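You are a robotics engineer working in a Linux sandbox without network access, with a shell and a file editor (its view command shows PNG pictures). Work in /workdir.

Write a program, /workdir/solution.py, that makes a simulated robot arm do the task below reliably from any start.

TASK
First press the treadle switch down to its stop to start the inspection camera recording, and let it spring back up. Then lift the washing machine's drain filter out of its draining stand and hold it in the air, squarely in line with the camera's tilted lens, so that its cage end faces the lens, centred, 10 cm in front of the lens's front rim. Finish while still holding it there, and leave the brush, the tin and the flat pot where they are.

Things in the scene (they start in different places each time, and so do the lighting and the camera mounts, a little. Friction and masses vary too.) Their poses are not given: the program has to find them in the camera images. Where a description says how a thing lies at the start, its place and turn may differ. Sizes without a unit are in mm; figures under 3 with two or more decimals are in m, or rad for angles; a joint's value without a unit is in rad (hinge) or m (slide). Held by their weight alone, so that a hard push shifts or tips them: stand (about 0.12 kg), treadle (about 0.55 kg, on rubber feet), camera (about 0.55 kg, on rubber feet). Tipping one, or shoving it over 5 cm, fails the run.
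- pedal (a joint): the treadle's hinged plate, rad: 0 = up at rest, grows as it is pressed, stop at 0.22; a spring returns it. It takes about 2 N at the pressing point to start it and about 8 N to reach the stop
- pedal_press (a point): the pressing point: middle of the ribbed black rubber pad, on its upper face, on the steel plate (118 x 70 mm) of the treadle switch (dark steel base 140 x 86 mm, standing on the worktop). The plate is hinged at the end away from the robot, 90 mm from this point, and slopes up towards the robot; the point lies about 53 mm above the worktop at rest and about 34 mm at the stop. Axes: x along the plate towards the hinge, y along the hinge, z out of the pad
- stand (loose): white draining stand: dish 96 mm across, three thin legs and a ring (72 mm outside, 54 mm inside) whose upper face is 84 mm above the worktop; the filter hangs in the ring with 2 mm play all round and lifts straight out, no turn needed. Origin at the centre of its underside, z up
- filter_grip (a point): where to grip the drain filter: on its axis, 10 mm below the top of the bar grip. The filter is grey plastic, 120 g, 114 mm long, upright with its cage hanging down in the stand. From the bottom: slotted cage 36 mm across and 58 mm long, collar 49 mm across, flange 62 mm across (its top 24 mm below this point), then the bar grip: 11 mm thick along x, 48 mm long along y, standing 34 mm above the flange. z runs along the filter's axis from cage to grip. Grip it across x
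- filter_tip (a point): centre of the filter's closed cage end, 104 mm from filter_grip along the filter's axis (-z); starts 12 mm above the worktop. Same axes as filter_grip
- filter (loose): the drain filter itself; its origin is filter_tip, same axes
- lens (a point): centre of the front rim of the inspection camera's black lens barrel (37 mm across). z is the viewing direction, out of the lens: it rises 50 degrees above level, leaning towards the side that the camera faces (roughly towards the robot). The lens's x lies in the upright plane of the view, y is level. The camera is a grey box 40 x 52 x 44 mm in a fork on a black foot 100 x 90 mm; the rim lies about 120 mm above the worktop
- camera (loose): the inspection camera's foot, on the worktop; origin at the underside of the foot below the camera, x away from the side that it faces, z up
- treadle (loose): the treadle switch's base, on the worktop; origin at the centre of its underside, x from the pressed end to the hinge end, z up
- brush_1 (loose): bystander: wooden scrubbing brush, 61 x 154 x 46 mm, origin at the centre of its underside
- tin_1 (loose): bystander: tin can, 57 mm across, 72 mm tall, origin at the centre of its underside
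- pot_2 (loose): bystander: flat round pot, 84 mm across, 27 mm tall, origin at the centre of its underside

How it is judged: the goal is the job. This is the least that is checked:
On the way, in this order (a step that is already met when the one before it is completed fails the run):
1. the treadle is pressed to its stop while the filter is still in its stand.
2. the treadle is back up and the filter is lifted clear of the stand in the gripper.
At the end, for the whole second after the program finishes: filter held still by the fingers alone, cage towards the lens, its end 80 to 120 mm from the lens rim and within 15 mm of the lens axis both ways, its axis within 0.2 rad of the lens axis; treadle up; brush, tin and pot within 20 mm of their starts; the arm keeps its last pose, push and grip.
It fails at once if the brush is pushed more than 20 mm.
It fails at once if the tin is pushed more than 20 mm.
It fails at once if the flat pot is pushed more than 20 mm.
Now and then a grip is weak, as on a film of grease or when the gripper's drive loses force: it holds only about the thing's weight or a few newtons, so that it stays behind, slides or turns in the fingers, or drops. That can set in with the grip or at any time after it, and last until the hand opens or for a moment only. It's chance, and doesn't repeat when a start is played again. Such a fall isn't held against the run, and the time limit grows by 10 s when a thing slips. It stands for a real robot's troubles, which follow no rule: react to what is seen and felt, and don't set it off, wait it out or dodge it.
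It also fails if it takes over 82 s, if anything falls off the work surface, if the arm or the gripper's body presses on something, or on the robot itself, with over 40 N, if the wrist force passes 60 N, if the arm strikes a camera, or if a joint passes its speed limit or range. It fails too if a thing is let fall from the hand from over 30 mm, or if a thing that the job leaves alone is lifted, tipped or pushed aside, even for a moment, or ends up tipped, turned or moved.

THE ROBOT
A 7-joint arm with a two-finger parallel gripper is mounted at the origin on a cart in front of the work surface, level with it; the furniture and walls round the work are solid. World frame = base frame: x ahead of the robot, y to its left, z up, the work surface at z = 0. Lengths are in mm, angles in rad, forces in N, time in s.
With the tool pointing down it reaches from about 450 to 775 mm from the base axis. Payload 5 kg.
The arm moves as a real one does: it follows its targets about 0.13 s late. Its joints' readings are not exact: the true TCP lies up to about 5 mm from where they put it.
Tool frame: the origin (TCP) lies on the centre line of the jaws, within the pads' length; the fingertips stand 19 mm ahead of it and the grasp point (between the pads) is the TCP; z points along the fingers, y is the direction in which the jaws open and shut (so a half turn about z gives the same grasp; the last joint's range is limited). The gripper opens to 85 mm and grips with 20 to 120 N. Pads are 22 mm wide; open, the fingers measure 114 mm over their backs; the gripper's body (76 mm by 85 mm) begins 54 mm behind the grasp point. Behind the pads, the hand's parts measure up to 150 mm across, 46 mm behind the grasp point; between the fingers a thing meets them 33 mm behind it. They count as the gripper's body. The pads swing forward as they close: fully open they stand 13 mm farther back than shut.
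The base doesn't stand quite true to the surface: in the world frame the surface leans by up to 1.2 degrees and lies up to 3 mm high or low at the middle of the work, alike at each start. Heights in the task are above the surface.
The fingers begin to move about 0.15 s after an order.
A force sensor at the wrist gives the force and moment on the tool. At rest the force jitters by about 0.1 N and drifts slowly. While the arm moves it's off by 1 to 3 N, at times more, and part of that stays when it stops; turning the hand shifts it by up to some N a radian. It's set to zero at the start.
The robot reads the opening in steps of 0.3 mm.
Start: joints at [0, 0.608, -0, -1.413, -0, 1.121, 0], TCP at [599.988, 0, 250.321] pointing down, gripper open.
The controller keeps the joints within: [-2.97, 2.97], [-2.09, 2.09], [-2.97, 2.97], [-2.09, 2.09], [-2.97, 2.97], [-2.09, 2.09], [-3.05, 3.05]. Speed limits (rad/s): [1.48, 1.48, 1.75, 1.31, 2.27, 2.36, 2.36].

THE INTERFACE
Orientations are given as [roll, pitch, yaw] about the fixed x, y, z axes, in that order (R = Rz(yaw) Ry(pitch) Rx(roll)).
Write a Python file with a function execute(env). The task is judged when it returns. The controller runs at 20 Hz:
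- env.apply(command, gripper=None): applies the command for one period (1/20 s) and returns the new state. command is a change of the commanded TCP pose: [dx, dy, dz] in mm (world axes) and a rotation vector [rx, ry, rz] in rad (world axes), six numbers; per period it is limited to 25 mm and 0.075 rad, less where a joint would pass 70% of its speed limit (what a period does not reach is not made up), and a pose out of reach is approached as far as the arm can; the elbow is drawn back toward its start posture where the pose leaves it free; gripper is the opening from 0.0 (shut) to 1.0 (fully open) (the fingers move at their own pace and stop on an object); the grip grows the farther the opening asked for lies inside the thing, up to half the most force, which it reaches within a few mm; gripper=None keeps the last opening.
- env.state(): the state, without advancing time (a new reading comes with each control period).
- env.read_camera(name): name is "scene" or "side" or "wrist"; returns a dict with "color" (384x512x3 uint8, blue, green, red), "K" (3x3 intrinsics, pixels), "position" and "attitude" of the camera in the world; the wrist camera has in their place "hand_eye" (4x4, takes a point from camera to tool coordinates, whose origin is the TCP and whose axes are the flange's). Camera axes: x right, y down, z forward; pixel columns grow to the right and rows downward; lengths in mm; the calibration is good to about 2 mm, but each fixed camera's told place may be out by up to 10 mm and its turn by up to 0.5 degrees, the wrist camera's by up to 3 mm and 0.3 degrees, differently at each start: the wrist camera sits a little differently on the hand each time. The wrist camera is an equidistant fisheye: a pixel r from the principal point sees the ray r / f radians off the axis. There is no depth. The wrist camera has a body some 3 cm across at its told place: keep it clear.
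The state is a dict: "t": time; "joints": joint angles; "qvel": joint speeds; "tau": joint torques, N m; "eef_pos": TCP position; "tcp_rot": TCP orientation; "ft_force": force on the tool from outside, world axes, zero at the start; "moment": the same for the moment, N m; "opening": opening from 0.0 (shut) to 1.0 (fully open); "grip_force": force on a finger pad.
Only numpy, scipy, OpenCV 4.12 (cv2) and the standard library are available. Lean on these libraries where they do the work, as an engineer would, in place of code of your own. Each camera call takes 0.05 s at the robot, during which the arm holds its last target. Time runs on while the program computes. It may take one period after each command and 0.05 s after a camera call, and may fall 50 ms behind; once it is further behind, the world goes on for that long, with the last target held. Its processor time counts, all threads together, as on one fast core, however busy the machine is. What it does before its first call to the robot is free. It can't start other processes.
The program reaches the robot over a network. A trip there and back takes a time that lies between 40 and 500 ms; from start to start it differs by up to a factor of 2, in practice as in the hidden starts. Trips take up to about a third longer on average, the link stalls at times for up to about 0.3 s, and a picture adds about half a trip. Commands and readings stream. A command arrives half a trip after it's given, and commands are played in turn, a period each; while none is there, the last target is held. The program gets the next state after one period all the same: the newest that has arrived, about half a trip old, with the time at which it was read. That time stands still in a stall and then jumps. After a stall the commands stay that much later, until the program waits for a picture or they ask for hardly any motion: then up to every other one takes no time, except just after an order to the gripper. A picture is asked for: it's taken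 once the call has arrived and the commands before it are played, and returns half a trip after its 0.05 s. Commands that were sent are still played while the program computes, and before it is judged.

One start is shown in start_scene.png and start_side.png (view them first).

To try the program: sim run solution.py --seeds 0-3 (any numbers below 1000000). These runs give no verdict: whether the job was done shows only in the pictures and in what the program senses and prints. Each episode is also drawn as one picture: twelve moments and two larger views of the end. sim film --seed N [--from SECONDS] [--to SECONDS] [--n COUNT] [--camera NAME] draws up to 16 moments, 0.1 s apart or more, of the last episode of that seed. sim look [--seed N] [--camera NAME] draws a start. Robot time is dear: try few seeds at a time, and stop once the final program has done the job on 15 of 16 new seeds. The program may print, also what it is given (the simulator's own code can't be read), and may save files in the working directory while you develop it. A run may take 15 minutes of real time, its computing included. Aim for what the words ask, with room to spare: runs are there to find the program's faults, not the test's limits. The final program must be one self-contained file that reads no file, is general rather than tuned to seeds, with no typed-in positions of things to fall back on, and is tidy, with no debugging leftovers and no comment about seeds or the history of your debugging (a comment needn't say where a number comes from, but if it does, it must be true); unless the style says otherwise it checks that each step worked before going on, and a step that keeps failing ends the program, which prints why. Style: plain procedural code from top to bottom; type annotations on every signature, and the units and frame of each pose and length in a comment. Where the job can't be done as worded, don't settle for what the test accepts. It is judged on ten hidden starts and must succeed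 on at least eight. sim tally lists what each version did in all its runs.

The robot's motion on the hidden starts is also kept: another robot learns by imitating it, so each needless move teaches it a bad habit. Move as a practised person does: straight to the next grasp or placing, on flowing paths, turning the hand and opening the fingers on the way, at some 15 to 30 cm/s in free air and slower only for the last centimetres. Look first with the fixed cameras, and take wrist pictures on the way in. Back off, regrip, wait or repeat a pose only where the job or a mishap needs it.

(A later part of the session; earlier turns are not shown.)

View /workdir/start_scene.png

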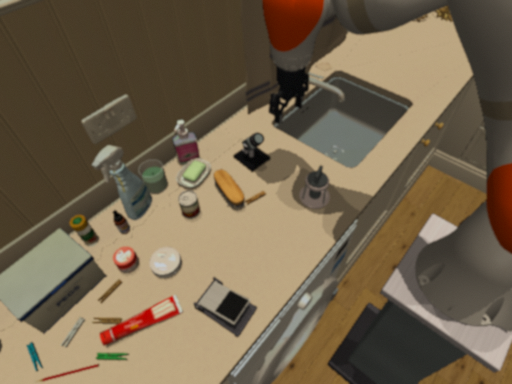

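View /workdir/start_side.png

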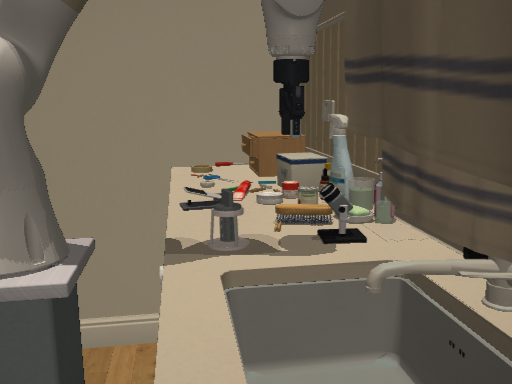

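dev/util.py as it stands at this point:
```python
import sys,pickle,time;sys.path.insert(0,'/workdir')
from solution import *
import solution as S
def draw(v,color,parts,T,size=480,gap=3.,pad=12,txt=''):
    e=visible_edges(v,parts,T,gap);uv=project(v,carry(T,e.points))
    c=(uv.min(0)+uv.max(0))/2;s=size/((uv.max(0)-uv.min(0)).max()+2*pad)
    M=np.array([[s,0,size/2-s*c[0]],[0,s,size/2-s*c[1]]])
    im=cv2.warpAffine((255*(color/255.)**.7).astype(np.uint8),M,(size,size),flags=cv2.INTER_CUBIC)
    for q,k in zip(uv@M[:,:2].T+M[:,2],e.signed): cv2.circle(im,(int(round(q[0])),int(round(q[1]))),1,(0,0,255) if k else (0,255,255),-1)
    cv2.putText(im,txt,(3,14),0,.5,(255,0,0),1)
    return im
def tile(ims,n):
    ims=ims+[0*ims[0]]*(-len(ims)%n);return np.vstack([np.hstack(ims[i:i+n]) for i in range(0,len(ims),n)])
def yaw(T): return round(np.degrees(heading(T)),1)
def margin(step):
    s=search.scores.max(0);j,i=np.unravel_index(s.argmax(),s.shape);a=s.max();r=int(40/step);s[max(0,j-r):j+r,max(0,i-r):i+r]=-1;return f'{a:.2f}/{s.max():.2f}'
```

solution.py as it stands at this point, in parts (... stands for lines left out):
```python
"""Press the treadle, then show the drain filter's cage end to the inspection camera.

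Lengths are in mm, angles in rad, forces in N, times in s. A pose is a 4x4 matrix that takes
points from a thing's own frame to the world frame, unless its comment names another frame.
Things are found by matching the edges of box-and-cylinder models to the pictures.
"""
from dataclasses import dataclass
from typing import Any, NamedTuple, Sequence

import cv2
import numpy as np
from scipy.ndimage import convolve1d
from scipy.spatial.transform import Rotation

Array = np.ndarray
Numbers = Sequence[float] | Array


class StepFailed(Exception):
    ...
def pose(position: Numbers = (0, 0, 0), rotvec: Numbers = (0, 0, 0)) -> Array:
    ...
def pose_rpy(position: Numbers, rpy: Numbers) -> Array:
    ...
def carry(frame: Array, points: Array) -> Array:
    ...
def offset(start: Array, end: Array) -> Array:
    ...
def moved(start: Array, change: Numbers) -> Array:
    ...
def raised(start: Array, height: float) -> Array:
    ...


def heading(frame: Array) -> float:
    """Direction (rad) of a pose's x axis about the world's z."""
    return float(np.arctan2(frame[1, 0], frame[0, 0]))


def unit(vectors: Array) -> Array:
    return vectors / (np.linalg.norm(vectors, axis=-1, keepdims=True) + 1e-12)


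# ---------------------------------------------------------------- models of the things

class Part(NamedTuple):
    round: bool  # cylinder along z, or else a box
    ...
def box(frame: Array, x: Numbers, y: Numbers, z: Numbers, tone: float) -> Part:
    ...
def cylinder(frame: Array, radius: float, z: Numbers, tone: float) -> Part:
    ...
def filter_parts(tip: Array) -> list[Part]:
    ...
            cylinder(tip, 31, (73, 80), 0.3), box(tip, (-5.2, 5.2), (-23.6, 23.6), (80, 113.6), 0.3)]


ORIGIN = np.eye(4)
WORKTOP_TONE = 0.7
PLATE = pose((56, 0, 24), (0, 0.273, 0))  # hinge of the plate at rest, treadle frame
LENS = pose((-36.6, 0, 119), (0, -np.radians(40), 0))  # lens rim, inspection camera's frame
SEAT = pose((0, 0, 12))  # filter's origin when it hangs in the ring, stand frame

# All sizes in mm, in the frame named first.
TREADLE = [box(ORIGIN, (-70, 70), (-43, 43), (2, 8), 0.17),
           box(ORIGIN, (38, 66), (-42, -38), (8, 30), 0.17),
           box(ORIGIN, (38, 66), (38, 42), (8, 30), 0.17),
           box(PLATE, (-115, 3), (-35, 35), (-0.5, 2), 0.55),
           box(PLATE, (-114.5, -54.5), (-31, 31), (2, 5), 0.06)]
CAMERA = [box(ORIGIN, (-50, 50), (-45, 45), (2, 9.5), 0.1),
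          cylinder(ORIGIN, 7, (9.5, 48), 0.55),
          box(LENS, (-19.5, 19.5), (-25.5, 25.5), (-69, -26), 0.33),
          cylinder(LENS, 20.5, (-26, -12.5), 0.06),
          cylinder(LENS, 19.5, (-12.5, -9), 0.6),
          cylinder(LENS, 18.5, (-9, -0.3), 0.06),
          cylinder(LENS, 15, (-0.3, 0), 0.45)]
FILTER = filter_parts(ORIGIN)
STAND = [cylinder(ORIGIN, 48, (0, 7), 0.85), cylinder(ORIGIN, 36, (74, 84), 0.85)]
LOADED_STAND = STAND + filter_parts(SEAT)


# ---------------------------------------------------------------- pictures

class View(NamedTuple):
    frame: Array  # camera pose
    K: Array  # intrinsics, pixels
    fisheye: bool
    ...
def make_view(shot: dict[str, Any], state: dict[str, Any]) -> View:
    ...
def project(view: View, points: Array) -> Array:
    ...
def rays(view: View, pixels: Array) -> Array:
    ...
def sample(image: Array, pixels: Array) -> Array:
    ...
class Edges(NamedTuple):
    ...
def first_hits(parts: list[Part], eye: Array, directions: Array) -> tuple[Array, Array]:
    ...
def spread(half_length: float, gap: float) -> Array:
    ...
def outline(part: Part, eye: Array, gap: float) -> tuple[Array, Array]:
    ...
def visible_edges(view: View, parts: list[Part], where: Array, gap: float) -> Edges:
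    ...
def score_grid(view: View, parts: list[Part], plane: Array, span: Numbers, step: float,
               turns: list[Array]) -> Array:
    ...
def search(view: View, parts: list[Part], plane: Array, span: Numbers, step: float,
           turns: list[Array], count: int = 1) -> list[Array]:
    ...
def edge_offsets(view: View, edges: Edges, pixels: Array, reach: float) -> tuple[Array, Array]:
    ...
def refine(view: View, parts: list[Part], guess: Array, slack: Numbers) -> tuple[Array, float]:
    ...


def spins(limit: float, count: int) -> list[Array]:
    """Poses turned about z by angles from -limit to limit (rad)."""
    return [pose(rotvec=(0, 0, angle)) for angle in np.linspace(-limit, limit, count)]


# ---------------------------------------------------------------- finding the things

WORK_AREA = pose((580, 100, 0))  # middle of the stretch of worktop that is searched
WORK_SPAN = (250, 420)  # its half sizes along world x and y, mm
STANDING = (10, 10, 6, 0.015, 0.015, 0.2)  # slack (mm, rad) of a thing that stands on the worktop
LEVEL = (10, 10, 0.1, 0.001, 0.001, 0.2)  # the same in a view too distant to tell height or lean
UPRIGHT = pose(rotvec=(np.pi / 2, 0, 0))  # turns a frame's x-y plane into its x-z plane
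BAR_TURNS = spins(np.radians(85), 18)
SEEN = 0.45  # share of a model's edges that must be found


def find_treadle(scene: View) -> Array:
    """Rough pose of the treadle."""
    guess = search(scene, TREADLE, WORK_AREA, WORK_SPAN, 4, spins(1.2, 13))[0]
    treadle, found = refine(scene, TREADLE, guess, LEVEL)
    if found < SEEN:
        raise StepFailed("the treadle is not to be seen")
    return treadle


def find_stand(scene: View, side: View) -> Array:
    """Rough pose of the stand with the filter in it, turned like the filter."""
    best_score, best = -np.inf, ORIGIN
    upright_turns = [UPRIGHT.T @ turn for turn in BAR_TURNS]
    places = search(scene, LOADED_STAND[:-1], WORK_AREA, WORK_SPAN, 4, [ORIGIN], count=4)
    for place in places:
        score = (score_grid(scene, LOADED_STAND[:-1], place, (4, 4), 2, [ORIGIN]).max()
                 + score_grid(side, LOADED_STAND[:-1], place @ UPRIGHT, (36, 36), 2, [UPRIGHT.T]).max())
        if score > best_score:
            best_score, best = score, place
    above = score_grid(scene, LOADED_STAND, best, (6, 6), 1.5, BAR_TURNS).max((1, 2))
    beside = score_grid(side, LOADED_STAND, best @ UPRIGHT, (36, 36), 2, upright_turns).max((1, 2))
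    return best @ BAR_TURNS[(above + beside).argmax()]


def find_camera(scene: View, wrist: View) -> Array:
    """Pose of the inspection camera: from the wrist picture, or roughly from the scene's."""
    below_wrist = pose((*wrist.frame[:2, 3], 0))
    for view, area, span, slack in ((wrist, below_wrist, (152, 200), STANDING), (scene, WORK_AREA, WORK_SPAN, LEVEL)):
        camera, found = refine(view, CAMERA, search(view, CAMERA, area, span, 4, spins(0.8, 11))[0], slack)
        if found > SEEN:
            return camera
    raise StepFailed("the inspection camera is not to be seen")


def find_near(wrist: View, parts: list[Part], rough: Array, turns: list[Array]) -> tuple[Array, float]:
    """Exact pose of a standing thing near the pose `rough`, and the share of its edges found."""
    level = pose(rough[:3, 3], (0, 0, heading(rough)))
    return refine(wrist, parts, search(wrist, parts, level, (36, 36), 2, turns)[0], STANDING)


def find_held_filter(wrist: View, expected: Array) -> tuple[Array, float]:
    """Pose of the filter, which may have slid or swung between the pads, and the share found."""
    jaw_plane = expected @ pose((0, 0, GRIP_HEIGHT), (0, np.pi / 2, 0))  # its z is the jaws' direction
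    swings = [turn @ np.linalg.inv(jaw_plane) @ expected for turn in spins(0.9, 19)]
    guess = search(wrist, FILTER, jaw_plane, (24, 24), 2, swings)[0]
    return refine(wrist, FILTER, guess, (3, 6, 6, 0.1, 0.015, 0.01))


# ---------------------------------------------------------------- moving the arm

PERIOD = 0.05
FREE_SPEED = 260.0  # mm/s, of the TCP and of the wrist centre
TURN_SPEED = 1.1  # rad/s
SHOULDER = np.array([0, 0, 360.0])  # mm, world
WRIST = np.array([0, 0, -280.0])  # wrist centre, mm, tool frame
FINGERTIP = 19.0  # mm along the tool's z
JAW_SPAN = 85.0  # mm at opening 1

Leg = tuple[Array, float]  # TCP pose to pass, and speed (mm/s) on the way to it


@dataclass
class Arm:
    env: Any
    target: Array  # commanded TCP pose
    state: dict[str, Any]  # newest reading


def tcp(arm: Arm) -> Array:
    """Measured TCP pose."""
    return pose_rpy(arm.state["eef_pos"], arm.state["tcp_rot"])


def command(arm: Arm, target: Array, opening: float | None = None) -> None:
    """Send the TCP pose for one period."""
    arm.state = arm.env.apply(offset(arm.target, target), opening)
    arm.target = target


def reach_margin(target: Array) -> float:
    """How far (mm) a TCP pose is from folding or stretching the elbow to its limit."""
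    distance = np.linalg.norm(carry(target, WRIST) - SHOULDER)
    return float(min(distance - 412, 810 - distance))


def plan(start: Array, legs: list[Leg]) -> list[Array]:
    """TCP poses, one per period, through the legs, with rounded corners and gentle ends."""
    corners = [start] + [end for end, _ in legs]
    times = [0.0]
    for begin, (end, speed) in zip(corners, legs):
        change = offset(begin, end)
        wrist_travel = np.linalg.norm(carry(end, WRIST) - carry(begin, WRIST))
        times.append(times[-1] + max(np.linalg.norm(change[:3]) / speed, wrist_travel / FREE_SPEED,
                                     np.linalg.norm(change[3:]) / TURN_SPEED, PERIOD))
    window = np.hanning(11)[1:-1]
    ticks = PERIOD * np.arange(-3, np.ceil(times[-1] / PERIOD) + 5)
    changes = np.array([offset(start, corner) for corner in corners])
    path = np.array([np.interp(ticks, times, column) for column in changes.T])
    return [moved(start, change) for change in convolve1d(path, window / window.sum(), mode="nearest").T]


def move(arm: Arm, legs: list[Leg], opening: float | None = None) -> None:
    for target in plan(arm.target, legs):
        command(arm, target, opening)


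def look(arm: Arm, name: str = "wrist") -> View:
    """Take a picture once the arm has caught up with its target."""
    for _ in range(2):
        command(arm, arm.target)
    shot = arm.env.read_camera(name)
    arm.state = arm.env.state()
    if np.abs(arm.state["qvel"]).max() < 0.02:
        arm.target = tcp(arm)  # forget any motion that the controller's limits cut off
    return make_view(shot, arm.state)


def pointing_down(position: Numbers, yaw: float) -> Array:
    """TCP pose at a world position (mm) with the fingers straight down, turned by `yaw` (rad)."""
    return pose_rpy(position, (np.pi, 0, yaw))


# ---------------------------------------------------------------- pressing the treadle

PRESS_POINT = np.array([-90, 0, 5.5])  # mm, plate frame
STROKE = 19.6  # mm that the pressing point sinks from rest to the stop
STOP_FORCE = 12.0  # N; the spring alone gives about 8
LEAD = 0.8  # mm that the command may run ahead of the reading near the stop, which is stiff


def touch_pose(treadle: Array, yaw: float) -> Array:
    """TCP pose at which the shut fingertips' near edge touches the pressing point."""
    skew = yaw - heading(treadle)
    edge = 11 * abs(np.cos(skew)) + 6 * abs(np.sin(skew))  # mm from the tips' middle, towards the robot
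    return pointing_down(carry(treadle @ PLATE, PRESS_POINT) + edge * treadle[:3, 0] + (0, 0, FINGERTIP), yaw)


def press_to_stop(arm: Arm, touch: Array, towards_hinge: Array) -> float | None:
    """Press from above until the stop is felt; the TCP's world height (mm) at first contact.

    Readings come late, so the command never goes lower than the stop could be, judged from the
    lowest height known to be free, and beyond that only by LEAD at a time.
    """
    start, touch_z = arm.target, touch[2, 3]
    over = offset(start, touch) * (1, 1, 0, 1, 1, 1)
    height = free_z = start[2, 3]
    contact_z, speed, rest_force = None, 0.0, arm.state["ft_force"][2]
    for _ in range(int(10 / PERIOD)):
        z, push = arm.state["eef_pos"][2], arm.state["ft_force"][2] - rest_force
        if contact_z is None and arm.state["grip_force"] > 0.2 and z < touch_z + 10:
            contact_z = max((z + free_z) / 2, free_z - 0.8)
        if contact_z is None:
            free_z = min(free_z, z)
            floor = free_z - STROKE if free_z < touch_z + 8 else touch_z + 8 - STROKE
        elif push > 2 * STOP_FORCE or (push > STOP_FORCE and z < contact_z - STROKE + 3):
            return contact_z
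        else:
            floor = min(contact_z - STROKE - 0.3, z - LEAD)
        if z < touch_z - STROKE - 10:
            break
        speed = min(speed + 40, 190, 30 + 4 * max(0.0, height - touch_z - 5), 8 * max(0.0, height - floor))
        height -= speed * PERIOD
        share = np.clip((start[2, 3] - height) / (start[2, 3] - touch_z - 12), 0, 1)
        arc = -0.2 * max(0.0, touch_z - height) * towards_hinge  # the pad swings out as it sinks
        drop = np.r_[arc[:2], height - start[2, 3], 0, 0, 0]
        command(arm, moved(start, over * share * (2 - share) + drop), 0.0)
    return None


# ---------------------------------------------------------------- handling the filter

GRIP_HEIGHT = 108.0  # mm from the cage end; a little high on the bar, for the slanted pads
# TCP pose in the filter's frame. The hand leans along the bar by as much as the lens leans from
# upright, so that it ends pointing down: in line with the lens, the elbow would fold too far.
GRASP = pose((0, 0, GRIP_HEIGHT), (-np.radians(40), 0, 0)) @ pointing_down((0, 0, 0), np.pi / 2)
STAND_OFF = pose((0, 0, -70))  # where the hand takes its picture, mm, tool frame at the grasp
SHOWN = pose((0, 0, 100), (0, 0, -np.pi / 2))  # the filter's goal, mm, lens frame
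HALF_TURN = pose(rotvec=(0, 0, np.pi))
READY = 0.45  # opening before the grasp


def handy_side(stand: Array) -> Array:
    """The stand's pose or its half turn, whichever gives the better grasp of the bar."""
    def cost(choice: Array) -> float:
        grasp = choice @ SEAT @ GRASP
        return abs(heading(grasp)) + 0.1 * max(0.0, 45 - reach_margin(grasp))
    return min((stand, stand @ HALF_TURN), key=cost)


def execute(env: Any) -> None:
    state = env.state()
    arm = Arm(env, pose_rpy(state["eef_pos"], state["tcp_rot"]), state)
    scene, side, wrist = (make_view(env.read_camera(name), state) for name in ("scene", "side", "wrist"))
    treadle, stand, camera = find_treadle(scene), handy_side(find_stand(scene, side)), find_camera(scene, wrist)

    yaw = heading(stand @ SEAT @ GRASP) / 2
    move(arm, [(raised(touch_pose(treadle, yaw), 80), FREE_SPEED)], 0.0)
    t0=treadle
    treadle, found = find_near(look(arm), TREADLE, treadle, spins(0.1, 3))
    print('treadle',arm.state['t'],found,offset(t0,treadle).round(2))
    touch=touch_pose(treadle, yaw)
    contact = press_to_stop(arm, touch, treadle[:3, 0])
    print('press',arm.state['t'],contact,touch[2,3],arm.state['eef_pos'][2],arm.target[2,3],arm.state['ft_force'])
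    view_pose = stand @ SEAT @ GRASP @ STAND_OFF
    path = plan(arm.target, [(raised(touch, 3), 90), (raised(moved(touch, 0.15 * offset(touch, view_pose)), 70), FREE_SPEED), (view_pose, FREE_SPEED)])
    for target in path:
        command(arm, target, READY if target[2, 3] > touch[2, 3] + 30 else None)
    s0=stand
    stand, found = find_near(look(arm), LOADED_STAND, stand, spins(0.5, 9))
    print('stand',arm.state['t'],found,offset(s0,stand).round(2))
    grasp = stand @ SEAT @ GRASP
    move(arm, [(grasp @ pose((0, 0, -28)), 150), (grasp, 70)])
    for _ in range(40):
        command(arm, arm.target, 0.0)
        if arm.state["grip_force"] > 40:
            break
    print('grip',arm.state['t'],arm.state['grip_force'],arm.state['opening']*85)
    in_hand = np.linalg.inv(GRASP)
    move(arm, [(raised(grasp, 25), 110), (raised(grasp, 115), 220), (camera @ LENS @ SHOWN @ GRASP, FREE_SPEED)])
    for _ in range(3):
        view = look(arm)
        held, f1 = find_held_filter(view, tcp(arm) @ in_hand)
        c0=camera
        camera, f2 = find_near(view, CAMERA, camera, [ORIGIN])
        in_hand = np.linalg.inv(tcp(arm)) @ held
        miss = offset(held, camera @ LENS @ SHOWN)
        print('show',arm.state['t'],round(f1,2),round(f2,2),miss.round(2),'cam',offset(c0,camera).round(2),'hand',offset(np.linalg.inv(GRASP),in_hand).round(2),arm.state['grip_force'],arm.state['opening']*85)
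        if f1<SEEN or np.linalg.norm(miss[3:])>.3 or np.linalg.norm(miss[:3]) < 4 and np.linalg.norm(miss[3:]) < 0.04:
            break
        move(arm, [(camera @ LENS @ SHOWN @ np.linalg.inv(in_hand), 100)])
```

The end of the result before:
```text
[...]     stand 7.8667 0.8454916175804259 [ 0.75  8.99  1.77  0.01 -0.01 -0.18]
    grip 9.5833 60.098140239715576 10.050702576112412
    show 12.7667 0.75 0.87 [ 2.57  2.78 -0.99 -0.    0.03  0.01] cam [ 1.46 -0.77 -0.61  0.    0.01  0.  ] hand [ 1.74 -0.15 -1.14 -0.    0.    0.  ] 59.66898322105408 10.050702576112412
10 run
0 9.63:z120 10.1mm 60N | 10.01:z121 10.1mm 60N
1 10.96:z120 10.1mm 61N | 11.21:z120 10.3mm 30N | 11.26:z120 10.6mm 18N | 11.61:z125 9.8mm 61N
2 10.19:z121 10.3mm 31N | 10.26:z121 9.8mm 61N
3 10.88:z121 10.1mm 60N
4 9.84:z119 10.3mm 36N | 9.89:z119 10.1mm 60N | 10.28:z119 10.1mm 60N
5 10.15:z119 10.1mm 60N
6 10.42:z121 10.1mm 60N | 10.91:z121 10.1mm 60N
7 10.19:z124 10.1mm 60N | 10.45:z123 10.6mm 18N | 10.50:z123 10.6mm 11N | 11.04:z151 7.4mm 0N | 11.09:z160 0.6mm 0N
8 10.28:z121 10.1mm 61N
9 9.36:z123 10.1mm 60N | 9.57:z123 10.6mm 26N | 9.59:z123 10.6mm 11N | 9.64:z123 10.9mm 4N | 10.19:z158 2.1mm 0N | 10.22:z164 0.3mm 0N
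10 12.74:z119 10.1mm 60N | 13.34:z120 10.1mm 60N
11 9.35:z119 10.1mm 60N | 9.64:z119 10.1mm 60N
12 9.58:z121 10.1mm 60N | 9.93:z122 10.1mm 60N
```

```bash
cd /workdir; cat > dev/stat.py <<'E'
from util import *
lim=np.array([1.48,1.48,1.75,1.31,2.27,2.36,2.36]);rng=np.array([2.97,2.09,2.97,2.09,2.97,2.09,3.05])
for s in sys.argv[1:]:
    log,shots,fits=pickle.load(open(f'data/r{s}.pkl','rb'));S_=[l[2] for l in log]
    v=np.array([abs(x['qvel'])/lim for x in S_]);i,j=np.unravel_index(v.argmax(),v.shape)
    q=np.array([rng-abs(x['joints']) for x in S_]);a,b=np.unravel_index(q.argmin(),q.shape)
    T=pose_rpy(shots[0][2]['eef_pos'],shots[0][2]['tcp_rot']);lost=[];ks={k:st for n,d,st,k in shots[3:]}
    for k,(c,g,st) in enumerate(log):
        T=moved(T,c)
        if k+1 in ks: M=pose_rpy(ks[k+1]['eef_pos'],ks[k+1]['tcp_rot']);lost.append(round(float(np.linalg.norm(offset(T,M)[:3])),1));T=M
    pr=[x for x in S_[:ks and sorted(ks)[1]] if x['eef_pos'][2]<85];m=int(np.argmin([x['eef_pos'][2] for x in pr]))
    on=next(k for k,x in enumerate(pr) if x['grip_force']>.2);stp=next(k for k,x in enumerate(pr) if x['grip_force']>5.5)
    zs=pr[stp]['eef_pos'][2]+(2*pr[stp]['grip_force']-8.5)/25
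    up=[x['eef_pos'][2] for x in pr[m:] if x['grip_force']>.1]
    st=[f for f in fits if f[4] and len(f[1])==6][0][2]
    cl=min(np.linalg.norm(carry(pose_rpy(x['eef_pos'],x['tcp_rot']),np.array([0,0,19.]))-carry(st,np.array([0,0,110.]))) for x in S_[:sorted(ks)[1]])
    print(s,f"vmax j{j+1} {v[i,j]:.2f} t{S_[i]['t']:.1f} range j{b+1} {q[a,b]:.2f} t{S_[a]['t']:.1f} lost {lost} onset {pr[on-1]['eef_pos'][2]-zs:.1f}..{pr[on]['eef_pos'][2]-zs:.1f} F {pr[on]['grip_force']:.2f} pre {pr[stp-2]['grip_force']:.1f} up {max(up)-zs:.1f} clear {cl:.0f}")
E
python dev/stat.py 0 1 2 3 4 5 6 7 8 9 10 11 12; sim film --seed 7 --from 10 --to 12 --n 8 --camera side
```

```text
0 vmax j1 0.32 t11.7 range j4 0.35 t10.3 lost [0.1, 0.3, 0.1] onset 20.2..18.7 F 1.31 pre 4.2 up 19.7 clear 63
1 vmax j1 0.43 t7.7 range j4 0.23 t8.4 lost [0.1, 0.1, 0.1] onset 19.2..17.7 F 1.45 pre 4.1 up 18.8 clear 45
2 vmax j6 0.35 t7.3 range j6 0.51 t8.6 lost [0.1, 0.2, 0.1] onset 19.8..18.6 F 1.30 pre 4.3 up 13.7 clear 80
3 vmax j7 0.42 t2.5 range j4 0.25 t5.7 lost [0.0, 0.0, 0.1] onset 19.7..18.2 F 1.36 pre 4.2 up 18.4 clear 47
4 vmax j4 0.70 t7.5 range j4 0.19 t5.5 lost [0.1, 2.0, 0.1] onset 19.3..18.6 F 1.30 pre 4.2 up 15.4 clear 47
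5 vmax j4 0.69 t7.8 range j6 0.18 t8.6 lost [0.1, 1.4, 0.1] onset 19.5..18.2 F 1.39 pre 4.0 up 18.6 clear 51
6 vmax j4 0.54 t7.8 range j4 0.28 t6.8 lost [0.1, 0.1, 0.1] onset 20.0..18.5 F 1.32 pre 4.3 up 16.8 clear 72
7 vmax j1 0.67 t11.6 range j4 0.06 t8.6 lost [0.1, 1.1, 10.2] onset 19.4..17.9 F 1.47 pre 4.1 up 17.9 clear 67
8 vmax j6 0.33 t7.2 range j4 0.49 t13.0 lost [0.0, 0.1, 0.1] onset 19.4..18.0 F 1.42 pre 4.0 up 16.5 clear 60
9 vmax j7 0.57 t2.4 range j4 0.09 t7.8 lost [0.1, 0.1, 0.1] onset 20.2..18.7 F 1.34 pre 4.0 up 17.1 clear 64
10 vmax j6 0.34 t9.5 range j4 0.48 t3.4 lost [0.2, 0.2, 0.1] onset 21.0..19.4 F 0.82 pre 5.3 up 10.3 clear 122
11 vmax j4 0.33 t1.9 range j4 0.29 t10.1 lost [0.1, 0.3, 0.3] onset 19.4..17.9 F 1.47 pre 4.2 up 13.6 clear 90
12 vmax j4 0.70 t7.3 range j4 0.12 t5.4 lost [0.0, 4.0, 0.1] onset 19.0..17.5 F 1.46 pre 4.2 up 18.7 clear 45
picture: /workdir/pics/part_0_7.png
```

```bash
cd /workdir; python - <<'E'
s=open('solution.py').read()
s=s[:s.index('# ---------------------------------------------------------------- finding the things')]
s=s.replace('''SEAT = pose((0, 0, 12))  # filter's origin when it hangs in the ring, stand frame
''','''SEAT = pose((0, 0, 12))  # filter's origin when it hangs in the ring, stand frame
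# Filter's origin when it lies on its flange and cage end, its y axis upwards, in a frame on the
# worktop below its middle whose x runs from cage to grip.
LYING = pose_rpy((-56, 0, 17.7), (np.radians(80), 0, np.pi / 2))
''')
s=s.replace('''LOADED_STAND = STAND + filter_parts(SEAT)
''','''LOADED_STAND = STAND + filter_parts(SEAT)
LYING_FILTER = filter_parts(LYING)[:-1]  # without the bar, which may have rolled to any side
''')
s=s.replace('''def unit(vectors: Array) -> Array:
''','''def unit(vectors: Array) -> Array:
    """The vectors scaled to length one."""
''')
s+='''# ---------------------------------------------------------------- finding the things

WORK_AREA = pose((580, 100, 0))  # middle of the stretch of worktop that is searched
WORK_SPAN = (250, 420)  # its half sizes along world x and y, mm
STANDING = (10, 10, 6, 0.015, 0.015, 0.2)  # slack (mm, rad) of a thing that rests on the worktop
LEVEL = (10, 10, 0.1, 0.001, 0.001, 0.2)  # the same in a view too distant to tell height or lean
UPRIGHT = pose(rotvec=(np.pi / 2, 0, 0))  # turns a frame's x-y plane into its x-z plane
SEEN = 0.45  # share of a model's edges that must be found


def two_view_scores(scene: View, side: View, parts: list[Part], place: Array, turns: list[Array]) -> Array:
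    """Score of each turn of a thing at about the pose `place`, summed over the fixed cameras."""
    wall = pose(place[:3, 3]) @ UPRIGHT  # faces the side camera, whose picture may be offset in it
    in_wall = [np.linalg.inv(wall) @ place @ turn for turn in turns]
    return (score_grid(scene, parts, place, (6, 6), 1.5, turns).max((1, 2))
            + score_grid(side, parts, wall, (36, 36), 2, in_wall).max((1, 2)))


def find_in_two_views(scene: View, side: View, parts: list[Part], turns: list[Array]) -> Array:
    """Rough pose of a thing: of the scene picture's best places, the one the side picture backs."""
    places = search(scene, parts, WORK_AREA, WORK_SPAN, 4, turns, count=4)
    return max(places, key=lambda place: two_view_scores(scene, side, parts, place, [ORIGIN])[0])


def find_treadle(scene: View) -> Array:
    """Rough pose of the treadle."""
    guess = search(scene, TREADLE, WORK_AREA, WORK_SPAN, 4, spins(1.2, 13))[0]
    treadle, found = refine(scene, TREADLE, guess, LEVEL)
    if found < SEEN:
        raise StepFailed("the treadle is not to be seen")
    return treadle


def find_stand(scene: View, side: View) -> Array:
    """Rough pose of the stand with the filter in it, turned like the filter."""
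    place = find_in_two_views(scene, side, LOADED_STAND[:-1], [ORIGIN])
    turns = spins(np.radians(85), 18)
    return place @ turns[two_view_scores(scene, side, LOADED_STAND, place, turns).argmax()]


def find_camera(scene: View, wrist: View) -> Array:
    """Pose of the inspection camera: from the wrist picture, or else roughly from the scene's."""
    below_wrist = pose((*wrist.frame[:2, 3], 0))
    for view, area, span, slack in ((wrist, below_wrist, (152, 200), STANDING),
                                    (scene, WORK_AREA, WORK_SPAN, LEVEL)):
        guess = search(view, CAMERA, area, span, 4, spins(0.8, 11))[0]
        camera, found = refine(view, CAMERA, guess, slack)
        if found > SEEN:
            return camera
    raise StepFailed("the inspection camera is not to be seen")


def find_near(wrist: View, parts: list[Part], rough: Array, turns: list[Array],
              span: float = 36) -> Array | None:
    """Exact pose of a thing on the worktop within `span` (mm) of the pose `rough`, if it is there."""
    level = pose(rough[:3, 3], (0, 0, heading(rough)))
    guess = search(wrist, parts, level, (span, span), span / 18, turns)[0]
    where, found = refine(wrist, parts, guess, STANDING)
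    return where if found > SEEN else None


def find_seated_filter(wrist: View, rough_stand: Array) -> Array | None:
    """Exact pose of the stand, turned like the filter, if the filter hangs in it."""
    stand = find_near(wrist, LOADED_STAND, rough_stand, spins(0.5, 9))
    if stand is None or refine(wrist, FILTER, stand @ SEAT, (1, 1, 1, 0.01, 0.01, 0.05))[1] < SEEN:
        return None
    return stand


def find_held_filter(wrist: View, parts: list[Part], hand: Array, in_hand: Array) -> Array | None:
    """Filter's pose in the tool frame, which was `in_hand` before it may have slid or swung.

    `hand` is the TCP pose of the picture.
    """
    swings = [turn @ UPRIGHT.T @ in_hand for turn in spins(0.9, 19)]
    guess = search(wrist, parts, hand @ UPRIGHT, (24, 24), 2, swings)[0]
    held, found = refine(wrist, parts, guess, (3, 6, 6, 0.1, 0.015, 0.01))
    return np.linalg.inv(hand) @ held if found > SEEN else None


# ---------------------------------------------------------------- moving the arm

PERIOD = 0.05  # s
FREE_SPEED = 260.0  # mm/s
TURN_SPEED = 1.1  # rad/s
JOINT_SPEEDS = 0.55 * np.array([1.48, 1.48, 1.31, 2.36])  # rad/s, joints 1, 2, 4 and 6
JOINT_LIMIT = 2.09  # rad, joints 4 and 6
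MOST_TWIST = 2.9  # rad that the hand turns either way from facing outwards
SHOULDER = np.array([0, 0, 360.0])  # mm, world
UPPER_ARM, FOREARM = 420.0, 400.0  # mm
WRIST = np.array([0, 0, -280.0])  # wrist centre, mm, tool frame
FINGERTIP = 19.0  # mm along the tool's z
JAW_SPAN = 85.0  # mm between the pads at opening 1

Leg = tuple[Array, float]  # TCP pose to pass, and speed (mm/s) on the way to it


@dataclass
class Arm:
    env: Any
    target: Array  # commanded TCP pose
    state: dict[str, Any]  # newest reading


def tcp(arm: Arm) -> Array:
    """Measured TCP pose."""
    return pose_rpy(arm.state["eef_pos"], arm.state["tcp_rot"])


def command(arm: Arm, target: Array, opening: float | None = None) -> None:
    """Send a TCP pose for one period."""
    arm.state = arm.env.apply(offset(arm.target, target), opening)
    arm.target = target


def pointing_down(position: Numbers, yaw: float) -> Array:
    """TCP pose at a position (mm) with the fingers straight down, turned by `yaw` (rad)."""
    return pose_rpy(position, (np.pi, 0, yaw))


def posture(target: Array) -> Array:
    """Joints 1 and 2 and the bends of joints 4 and 6 (rad) for a TCP pose, with the elbow up."""
    x, y, z = carry(target, WRIST) - SHOULDER  # mm, world axes
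    swing = np.arctan2(y, x)
    stretch = (x * x + y * y + z * z - UPPER_ARM ** 2 - FOREARM ** 2) / (2 * UPPER_ARM * FOREARM)
    elbow = np.arccos(np.clip(stretch, -1, 1))
    lean = np.arctan2(np.hypot(x, y), z) - np.arctan2(FOREARM * np.sin(elbow), UPPER_ARM + FOREARM * np.cos(elbow))
    forearm = pose_rpy((0, 0, 0), (0, lean + elbow, swing))[:3, 2]
    return np.array([swing, lean, elbow, np.arccos(np.clip(forearm @ target[:3, 2], -1, 1))])


def joint_room(*targets: Array) -> float:
    """Least room (rad) that the TCP poses leave elbow and wrist to their limits or to straightness."""
    elbow, wrist = np.array([posture(target)[2:] for target in targets]).T
    return float(np.min([JOINT_LIMIT - elbow, JOINT_LIMIT - wrist, elbow - 0.55, wrist - 0.2]))


def twist(target: Array) -> float:
    """Turn (rad) of the hand about the upright, from facing away from the robot's base."""
    return heading(pose(rotvec=(0, 0, -posture(target)[0])) @ target)


def free_legs(start: Array, end: Array) -> list[Leg]:
    """Straight way between two TCP poses that turns the hand within its last joint's range."""
    if abs(twist(end) - twist(start)) < 2.6:
        return [(end, FREE_SPEED)]
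    middle = (start[:3, 3] + end[:3, 3]) / 2  # mm, world
    yaw = np.arctan2(middle[1], middle[0]) + (twist(start) + twist(end)) / 2
    return [(pointing_down(middle, yaw), FREE_SPEED), (end, FREE_SPEED)]


def plan(start: Array, legs: list[Leg]) -> list[Array]:
    """TCP poses, one per period, through the legs, with rounded corners and gentle ends."""
    knots, times, joints = [start], [0.0], posture(start)
    for end, speed in legs:
        piece = offset(knots[-1], end) / 6
        for _ in range(6):
            knots.append(moved(knots[-1], piece))
            before, joints = joints, posture(knots[-1])
            times.append(times[-1] + max(np.linalg.norm(piece[:3]) / speed, np.linalg.norm(piece[3:]) / TURN_SPEED,
                                         (np.abs(joints - before) / JOINT_SPEEDS).max(), 1e-3))
    knots = np.array(knots)
    ticks = np.clip(PERIOD * np.arange(-3, np.ceil(times[-1] / PERIOD) + 5), 0, times[-1])
    path = np.tile(ORIGIN, (len(ticks), 1, 1))
    path[:, :3, :3] = Slerp(times, Rotation.from_matrix(knots[:, :3, :3]))(ticks).as_matrix()
    path[:, :3, 3] = make_interp_spline(times, knots[:, :3, 3], k=1)(ticks)
    window = np.hanning(11)[1:-1]
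    path = convolve1d(path, window / window.sum(), axis=0, mode="nearest")
    path[:, :3, :3] = Rotation.from_matrix(path[:, :3, :3]).as_matrix()
    return list(path)


def move(arm: Arm, legs: list[Leg], opening: float | None = None,
         all_well: Callable[[Arm], bool] | None = None) -> bool:
    """Follow the legs; brake and return False as soon as `all_well` no longer holds."""
    for target in plan(arm.target, legs):
        pace = offset(arm.target, target)
        command(arm, target, opening)
        if all_well is not None and not all_well(arm):
            for share in (0.7, 0.4, 0.15):
                command(arm, moved(arm.target, share * pace))
            return False
    return True


def look(arm: Arm, name: str = "wrist") -> View:
    """Take a picture once the arm has caught up with its target."""
    for _ in range(2):
        command(arm, arm.target)
    shot = arm.env.read_camera(name)
    arm.state = arm.env.state()
    if np.abs(arm.state["qvel"]).max() < 0.02:
        arm.target = tcp(arm)  # forget any motion that the controller's limits cut off
    return make_view(shot, arm.state)


# ---------------------------------------------------------------- pressing the treadle

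PRESS_POINT = np.array([-90, 0, 5.5])  # mm, plate frame
STROKE = 19.0  # mm that the pressing point sinks from rest to the stop
STOP_FORCE = 12.5  # N; the spring alone gives about 8
LEAD = 0.9  # mm that the command may run ahead of the reading near the stop, which is stiff
HOVER = 80.0  # mm above the pad, from where the hand takes its picture


def touch_pose(treadle: Array, yaw: float) -> Array:
    """TCP pose, turned by `yaw` (rad), at which the shut fingertips' edge meets the pressing point."""
    skew = yaw - heading(treadle)
    edge = 11 * abs(np.cos(skew)) + 6 * abs(np.sin(skew))  # mm from the tips' middle to that edge
    return pointing_down(carry(treadle @ PLATE, PRESS_POINT) + edge * treadle[:3, 0] + (0, 0, FINGERTIP), yaw)


def press_to_stop(arm: Arm, touch: Array, towards_hinge: Array) -> bool:
    """Come down through the TCP pose `touch` and press on; whether the stop was felt.

    Readings come late, so the command goes no lower than the stop can lie, judged from where
    the fingers were last free, and past that only LEAD ahead of the reading.
    All heights are the TCP's, in mm, world frame; `towards_hinge` is a world direction.
    """
    start, start_z, touch_z = arm.target, arm.target[2, 3], touch[2, 3]
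    over_pad = offset(start, touch) * (1, 1, 0, 1, 1, 1)
    height, free_z, contact_z = start_z, touch_z + 8, None
    speed, rest_force = 0.0, arm.state["ft_force"][2]
    for _ in range(int(10 / PERIOD)):
        z, pad_force = arm.state["eef_pos"][2], 2 * arm.state["grip_force"]
        push = arm.state["ft_force"][2] - rest_force
        if contact_z is None and pad_force > 0.4 and z < free_z:
            contact_z = max((z + free_z) / 2, free_z - 0.7)
        if contact_z is not None and min(push, pad_force) > STOP_FORCE and z < contact_z - STROKE + 4:
            return True
        if push > 2.5 * STOP_FORCE or z < touch_z - STROKE - 10:
            return False
        if contact_z is None:
            free_z = min(free_z, z)
            floor = free_z - STROKE
        else:
            floor = min(contact_z - STROKE - 0.4, z - LEAD)
        speed = min(speed + 40, 190, 26 + 4 * max(0.0, height - touch_z - 5), 8 * max(0.0, height - floor))
        height -= speed * PERIOD
        share = np.clip((start_z - height) / (start_z - touch_z - 12), 0, 1)
        arc = -0.2 * max(0.0, touch_z - height) * towards_hinge  # the pad swings out as it sinks
        command(arm, moved(start, over_pad * share * (2 - share) + (*arc[:2], height - start_z, 0, 0, 0)), 0.0)
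    return False


def let_up(arm: Arm, touch: Array, onward: Array, opening: float) -> bool:
    """Rise through the TCP pose `touch` and go on to `onward`; whether the plate rose with the tips."""
    clear = moved(raised(touch, HOVER), 0.15 * offset(touch, onward) * (1, 1, 0, 1, 1, 1))
    followed = True
    for target in plan(arm.target, [(touch, 80), (raised(touch, 25), 170), (clear, FREE_SPEED), (onward, FREE_SPEED)]):
        command(arm, target, opening if target[2, 3] > touch[2, 3] + 30 else None)
        if arm.state["eef_pos"][2] < touch[2, 3] - STROKE / 2 and arm.state["grip_force"] < 0.1:
            followed = False
    return followed


def work_treadle(arm: Arm, treadle: Array, onward: Array, opening: float) -> None:
    """Press the treadle at about the pose `treadle`, let it up, and go on to the TCP pose `onward`."""
    yaw, trouble = heading(onward) / 2, ""
    for _ in range(3):
        move(arm, [(raised(touch_pose(treadle, yaw), HOVER), FREE_SPEED)], 0.0)
        seen = find_near(look(arm), TREADLE, treadle, spins(0.1, 3))
        if seen is None:
            trouble = "the treadle is not to be seen from above"
            treadle = find_treadle(look(arm, "scene"))
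            continue
        treadle, touch = seen, touch_pose(seen, yaw)
        if not press_to_stop(arm, touch, treadle[:3, 0]):
            trouble = "the treadle's stop was not felt"
        elif not let_up(arm, touch, onward, opening):
            trouble = "the treadle did not spring back"
        else:
            print(f"{arm.state['t']:.1f} s: treadle pressed to its stop and back up")
            return
        print(f"{arm.state['t']:.1f} s: {trouble}")
    raise StepFailed(trouble)


# ---------------------------------------------------------------- handling the filter

SHOWN = pose((0, 0, 100), (0, 0, -np.pi / 2))  # the filter's goal, mm, lens frame
FIRM = 35.0  # N on a pad, of the 60 that a sound grip gives
LIFT = 110.0  # mm straight up; the cage leaves the ring after 72
RELEASE = 14.0  # mm above its seat, where the filter's collar enters the ring
BAR_HEIGHT = 108.0  # mm from the cage end; a little high on the bar, for the slanted pads
ENOUGH_ROOM = 0.25  # rad of joint room


class Grasp(NamedTuple):
    home: Array  # pose of the filter where it rests
    hand: Array  # TCP pose in the filter's frame
    width: float  # mm between the pads
    parts: list[Part]  # what the grasp fixes of the filter's shape
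    stand_off: float  # mm back along the fingers, from where the hand takes its picture
    release: float  # mm above `home` at which it is let go if it must be put back


def slanted_hand(height: float, slant: float) -> Array:
    """TCP pose in the filter's frame: `height` (mm) up its axis, leaning `slant` (rad) to its y."""
    return pose((0, 0, height), (-slant, 0, 0)) @ pointing_down((0, 0, 0), np.pi / 2)


def view_pose(grasp: Grasp) -> Array:
    """TCP pose for the picture on the way in."""
    return grasp.home @ grasp.hand @ pose((0, 0, -grasp.stand_off))


def ready_opening(grasp: Grasp) -> float:
    """Opening (0 to 1) with room on both sides of the filter."""
    return (grasp.width + 27) / JAW_SPAN


def bar_grasp(stand: Array, camera: Array) -> Grasp:
    """Grasp of the bar grip for the poses of the stand and the inspection camera.

    The hand leans along the bar, so that it ends nearly upright; in line with the lens, the
    elbow would often have to fold too far. Side and slant are chosen for joint room and least turn.
    """
    def cost(grasp: Grasp) -> float:
        grip = grasp.home @ grasp.hand
        room = joint_room(view_pose(grasp), grip, raised(grip, LIFT), camera @ LENS @ SHOWN @ grasp.hand)
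        return abs(heading(grip)) + 20 * max(0.0, ENOUGH_ROOM - room)

    choices = [Grasp(stand @ SEAT @ pose(rotvec=(0, 0, side)), slanted_hand(BAR_HEIGHT, slant), 11.0, FILTER, 70.0, RELEASE)
               for slant in np.radians([30, 35, 25, 40, 20]) for side in (0, np.pi)]
    return min(choices, key=lambda grasp: round(cost(grasp), 2))


def cage_grasp(lying: Array) -> Grasp:
    """Grasp from above round the cage of a filter that has fallen; `lying` is its worktop pose."""
    hand = pose((0, 5, 0)) @ slanted_hand(38.0, np.radians(75))
    turn = twist(lying @ LYING @ hand)
    within_range = pose(rotvec=(0, 0, np.clip(turn, -MOST_TWIST, MOST_TWIST) - turn))
    return Grasp(lying @ within_range @ LYING, hand, 36.0, FILTER[:-1], 140.0, 5.0)


def holding(arm: Arm, grasp: Grasp) -> bool:
    """Whether the pads stand as far apart as the filter is thick."""
    return abs(arm.state["opening"] * JAW_SPAN - grasp.width) < 3


def holding_firmly(arm: Arm, grasp: Grasp) -> bool:
    """Whether the pads are on the filter with a sound force."""
    return holding(arm, grasp) and arm.state["grip_force"] > FIRM


def take_hold(arm: Arm, grasp: Grasp) -> bool:
    """Go in along the fingers and shut them; whether they hold the filter firmly."""
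    grip, rest_force = grasp.home @ grasp.hand, arm.state["ft_force"]
    legs = [(grip, 70.0)]
    if np.linalg.norm(offset(arm.target, grip)[:3]) > 45:
        legs.insert(0, (grip @ pose((0, 0, -0.4 * grasp.stand_off)), 150.0))
    if not move(arm, legs, ready_opening(grasp), lambda a: np.linalg.norm(a.state["ft_force"] - rest_force) < 12):
        move(arm, [(view_pose(grasp), 150)])
        return False
    shut_at = np.inf  # s
    for _ in range(int(2.5 / PERIOD)):
        command(arm, arm.target, 0.0)
        if arm.state["opening"] * JAW_SPAN < grasp.width + 3:
            shut_at = min(shut_at, arm.state["t"])
        if holding_firmly(arm, grasp) or arm.state["t"] > shut_at + 0.3:
            break
    return holding_firmly(arm, grasp)


def legs_to_lens(arm: Arm, grasp: Grasp, goal: Array) -> list[Leg]:
    """Way to the TCP pose `goal`: straight up first, as long as the filter is low over its home."""
    grip = grasp.home @ grasp.hand
    rise = arm.target[2, 3] - grip[2, 3]  # mm
    legs = [(raised(arm.target, height - rise), speed)
            for height, speed in ((25, 110.0), (LIFT, 220.0), (200 - grip[2, 3], FREE_SPEED))
            if height > rise + 5 and (height >= LIFT or height == 25)]
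    return legs + free_legs(legs[-1][0] if legs else arm.target, goal)


def put_back(arm: Arm, grasp: Grasp, in_hand: Array) -> None:
    """Bring the filter, at the pose `in_hand` in the tool frame, back to just above its home."""
    def still_held(a: Arm) -> bool:
        return holding(a, grasp)

    height = (tcp(arm) @ in_hand)[2, 3] - grasp.home[2, 3]  # mm
    if height > 72:
        above = raised(grasp.home, LIFT) @ np.linalg.inv(in_hand)
        if not move(arm, free_legs(arm.target, above), all_well=still_held):
            return
        seen = find_held_filter(look(arm), grasp.parts, tcp(arm), in_hand)
        in_hand = in_hand if seen is None else seen
        move(arm, [(raised(grasp.home, 85) @ np.linalg.inv(in_hand), 100),
                   (raised(grasp.home, grasp.release) @ np.linalg.inv(in_hand), 100)], all_well=still_held)
    elif height > grasp.release:
        move(arm, [(raised(arm.target, grasp.release - height), 100)], all_well=still_held)


def show_filter(arm: Arm, grasp: Grasp, camera: Array) -> bool:
    """Lift the filter and line it up with the lens; whether it is there now, firmly held.

    A filter that has slipped for good is brought back to its home, if it is still in the hand.
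    """
    in_hand = np.linalg.inv(grasp.hand)  # filter's pose in the tool frame
    rolls = [pose(rotvec=(0, 0, angle)) for angle in (0, 0.4, -0.4, 0.8, -0.8, 1.2, -1.2)]
    shown = max((SHOWN @ roll for roll in rolls),
                key=lambda goal: min(joint_room(camera @ LENS @ goal @ grasp.hand), 0.8 * ENOUGH_ROOM))
    slips = 0
    for _ in range(6):
        goal = camera @ LENS @ shown @ np.linalg.inv(in_hand)
        if not move(arm, legs_to_lens(arm, grasp, goal), all_well=lambda a: holding_firmly(a, grasp)):
            print(f"{arm.state['t']:.1f} s: the grip gave way")
            if not holding(arm, grasp) or arm.target[2, 3] - (grasp.home @ grasp.hand)[2, 3] < 22:
                return False
        view = look(arm)
        seen = find_held_filter(view, grasp.parts, tcp(arm), in_hand) if holding(arm, grasp) else None
        if seen is None:
            break
        shift, swing = np.split(offset(in_hand @ grasp.hand, seen @ grasp.hand), 2)  # mm, rad, at the pads
        slips += np.linalg.norm(shift) > 6 or np.linalg.norm(swing) > 0.1
        in_hand = seen
        seen_camera = find_near(view, CAMERA, camera, [ORIGIN]) if np.allclose(arm.target, goal, atol=20) else None
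        camera = camera if seen_camera is None else seen_camera
        command(arm, arm.target)
        if (not holding_firmly(arm, grasp) or slips > 1 or np.linalg.norm((in_hand @ grasp.hand)[:3, 3]) > 12
                or joint_room(camera @ LENS @ shown @ np.linalg.inv(in_hand)) < 0.08):
            break
        tip = np.linalg.inv(camera @ LENS) @ tcp(arm) @ in_hand  # filter's pose, lens frame
        miss, tilt = np.linalg.norm(tip[:3, 3] - SHOWN[:3, 3]), np.arccos(min(tip[2, 2], 1.0))
        if miss < 4.5 and tilt < 0.05:
            print(f"{arm.state['t']:.1f} s: filter held {tip[2, 3]:.1f} mm from the lens, "
                  f"{np.hypot(*tip[:2, 3]):.1f} mm and {tilt:.3f} rad off its axis")
            return True
    print(f"{arm.state['t']:.1f} s: the filter does not stay put in the fingers")
    if holding(arm, grasp):
        put_back(arm, grasp, in_hand)
    return False


def go_to_view(arm: Arm, grasp: Grasp) -> None:
    """Go to the grasp's viewing pose, over the top of everything that stands on the worktop."""
    end = view_pose(grasp)
    legs = [(raised(arm.target, 180 - arm.target[2, 3]), FREE_SPEED)] if arm.target[2, 3] < 165 else []
    move(arm, legs + free_legs(legs[-1][0] if legs else arm.target, end), ready_opening(grasp))


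def find_fallen_filter(arm: Arm) -> Grasp | None:
    """Look for the filter on the worktop and go over it; its grasp, once it lies still."""
    lying = find_in_two_views(look(arm, "scene"), look(arm, "side"), LYING_FILTER, spins(np.pi, 25)[1:])
    go_to_view(arm, cage_grasp(lying))
    for _ in range(4):
        seen = find_near(look(arm), LYING_FILTER, lying, spins(0.6, 9), span=60)
        if seen is None:
            break
        rolled, lying = np.linalg.norm(offset(lying, seen)[:2]), seen  # mm
        if rolled < 2:
            return cage_grasp(lying)
    return None


def execute(env: Any) -> None:
    try:
        do_job(env)
    except StepFailed as failure:
        print(f"stopped: {failure}")


def do_job(env: Any) -> None:
    state = env.state()
    arm = Arm(env, pose_rpy(state["eef_pos"], state["tcp_rot"]), state)
    scene, side, wrist = (make_view(env.read_camera(name), state) for name in ("scene", "side", "wrist"))
    treadle, camera = find_treadle(scene), find_camera(scene, wrist)
    seated = bar_grasp(find_stand(scene, side), camera)

    work_treadle(arm, treadle, view_pose(seated), ready_opening(seated))

    at_stand = True
    for _ in range(6):
        if at_stand:
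            stand = find_seated_filter(look(arm), seated.home @ np.linalg.inv(SEAT))
            grasp = None if stand is None else seated._replace(home=stand @ SEAT)
            seated = grasp or seated
        else:
            grasp = find_fallen_filter(arm)
        if grasp is None:
            print(f"{arm.state['t']:.1f} s: no filter to be seen {'in the stand' if at_stand else 'on the worktop'}")
            at_stand = not at_stand
        elif take_hold(arm, grasp) and show_filter(arm, grasp, camera):
            return
        else:
            command(arm, arm.target, ready_opening(grasp))
            at_stand = at_stand and np.linalg.norm(offset(arm.target, grasp.home @ grasp.hand)[:2]) < 30
        if at_stand and np.linalg.norm(offset(arm.target, seated.home @ seated.hand) * (1, 1, 1, 200, 200, 200)) > 50:
            go_to_view(arm, seated)
    raise StepFailed("the filter could not be brought before the lens")
'''
s=s.replace("from typing import Any, NamedTuple, Sequence","from typing import Any, Callable, NamedTuple, Sequence").replace("from scipy.ndimage import convolve1d\nfrom scipy.spatial.transform import Rotation","from scipy.interpolate import make_interp_spline\nfrom scipy.ndimage import convolve1d\nfrom scipy.spatial.transform import Rotation, Slerp")
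open('solution.py','w').write(s)
E
cat > dev/t4.py <<'E'
from util import *
np.set_printoptions(suppress=True,precision=2,linewidth=200)
print(LYING)
for s in range(13):
    log,shots,fits=pickle.load(open(f'data/r{s}.pkl','rb'))
    V=[make_view(d,st) for n,d,st,k in shots]
    cam=find_camera(V[0],V[2]);g=bar_grasp(find_stand(V[0],V[1]),cam);grip=g.home@g.hand
    st=[f for f in fits if f[4] and len(f[1])==6][0][2]
    a=refine(V[4],FILTER,st@SEAT,(1,1,1,.01,.01,.05))[1];b=refine(V[5],FILTER,st@SEAT,(1,1,1,.01,.01,.05))[1]
    st2=shots[4][2]
    t=time.time();p=plan(grip,legs_to_lens(Arm(None,grip,{}),g,cam@LENS@SHOWN@g.hand));t=time.time()-t
    print(s,'slant',round(np.degrees(np.arccos(-g.hand[2,2]))),'yaw',yaw(grip),'room',np.array([joint_room(x) for x in (view_pose(g),grip,cam@LENS@SHOWN@g.hand)]),round(joint_room(*p),2),len(p),f'{t:.3f} seated {a:.2f} empty {b:.2f}',posture(pose_rpy(st2['eef_pos'],st2['tcp_rot'])),st2['joints'])
E
OPENBLAS_NUM_THREADS=1 python dev/t4.py
```

```text
[[  0.    -0.17   0.98 -56.  ]
 [  1.     0.    -0.     0.  ]
 [  0.     0.98   0.17  17.7 ]
 [  0.     0.     0.     1.  ]]
0 slant 30 yaw 85.0 room [0.35 0.29 0.38] 0.29 47 0.002 seated 0.73 empty 0.08 [0.48 0.71 1.67 1.25] [ 0.57  0.72 -0.12 -1.67 -0.54  1.22 -0.71]
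1 slant 30 yaw 95.0 room [0.31 0.26 0.52] 0.26 49 0.002 seated 0.74 empty 0.14 [-0.28  0.62  1.84  1.1 ] [-0.39  0.63  0.14 -1.84  0.66  1.05  0.77]
2 slant 30 yaw 65.0 room [0.63 0.52 0.41] 0.41 41 0.002 seated 0.64 empty 0.20 [0.65 0.9  1.3  1.58] [ 0.66  0.9  -0.02 -1.3  -0.29  1.58 -0.39]
3 slant 30 yaw 95.0 room [0.71 0.61 0.25] 0.25 55 0.002 seated 0.79 empty 0.13 [0.96 0.93 1.23 1.55] [ 0.97  0.93 -0.03 -1.23 -0.41  1.55 -0.58]
4 slant 30 yaw 55.0 room [0.42 0.59 0.27] 0.27 45 0.002 seated 0.79 empty 0.13 [0.56 1.18 0.72 1.88] [ 0.57  1.18 -0.01 -0.72 -0.25  1.88 -0.39]
5 slant 30 yaw 75.0 room [0.38 0.56 0.51] 0.46 59 0.002 seated 0.76 empty 0.14 [0.91 1.21 0.67 1.91] [ 0.91  1.21  0.01 -0.67 -0.28  1.91 -0.4 ]
6 slant 30 yaw 55.0 room [0.68 0.57 0.47] 0.47 46 0.002 seated 0.79 empty 0.16 [0.36 0.92 1.26 1.57] [ 0.4   0.92 -0.06 -1.26 -0.33  1.56 -0.51]
7 slant 20 yaw 55.0 room [0.13 0.31 0.16] 0.15 70 0.002 seated 0.82 empty 0.00 [0.64 0.53 2.02 0.22] [ 0.16  0.61  0.59 -2.03  0.76 -0.09  1.95]
8 slant 30 yaw 85.0 room [0.59 0.5  0.3 ] 0.3 53 0.002 seated 0.84 empty 0.20 [0.72 0.86 1.38 1.46] [ 0.75  0.86 -0.05 -1.38 -0.43  1.45 -0.6 ]
9 slant 25 yaw 65.0 room [0.21 0.39 0.2 ] 0.2 54 0.002 seated 0.78 empty 0.79 [0.37 0.55 2.   0.46] [-0.02  0.6   0.48 -2.    1.18  0.24  1.22]
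10 slant 30 yaw 75.0 room [0.52 0.43 0.39] 0.39 51 0.003 seated 0.84 empty 0.00 [0.57 0.82 1.45 1.44] [ 0.62  0.82 -0.08 -1.45 -0.4   1.42 -0.59]
11 slant 40 yaw 75.0 room [0.35 0.27 0.42] 0.27 46 0.002 seated 0.81 empty 0.32 [0.41 0.68 1.74 1.26] [ 0.48  0.68 -0.1  -1.74 -0.5   1.23 -0.63]
12 slant 40 yaw 55.0 room [0.17 0.38 0.14] 0.14 49 0.002 seated 0.75 empty 0.17 [0.66 1.16 0.76 1.88] [ 0.65  1.16  0.04 -0.76 -0.22  1.88 -0.27]
```

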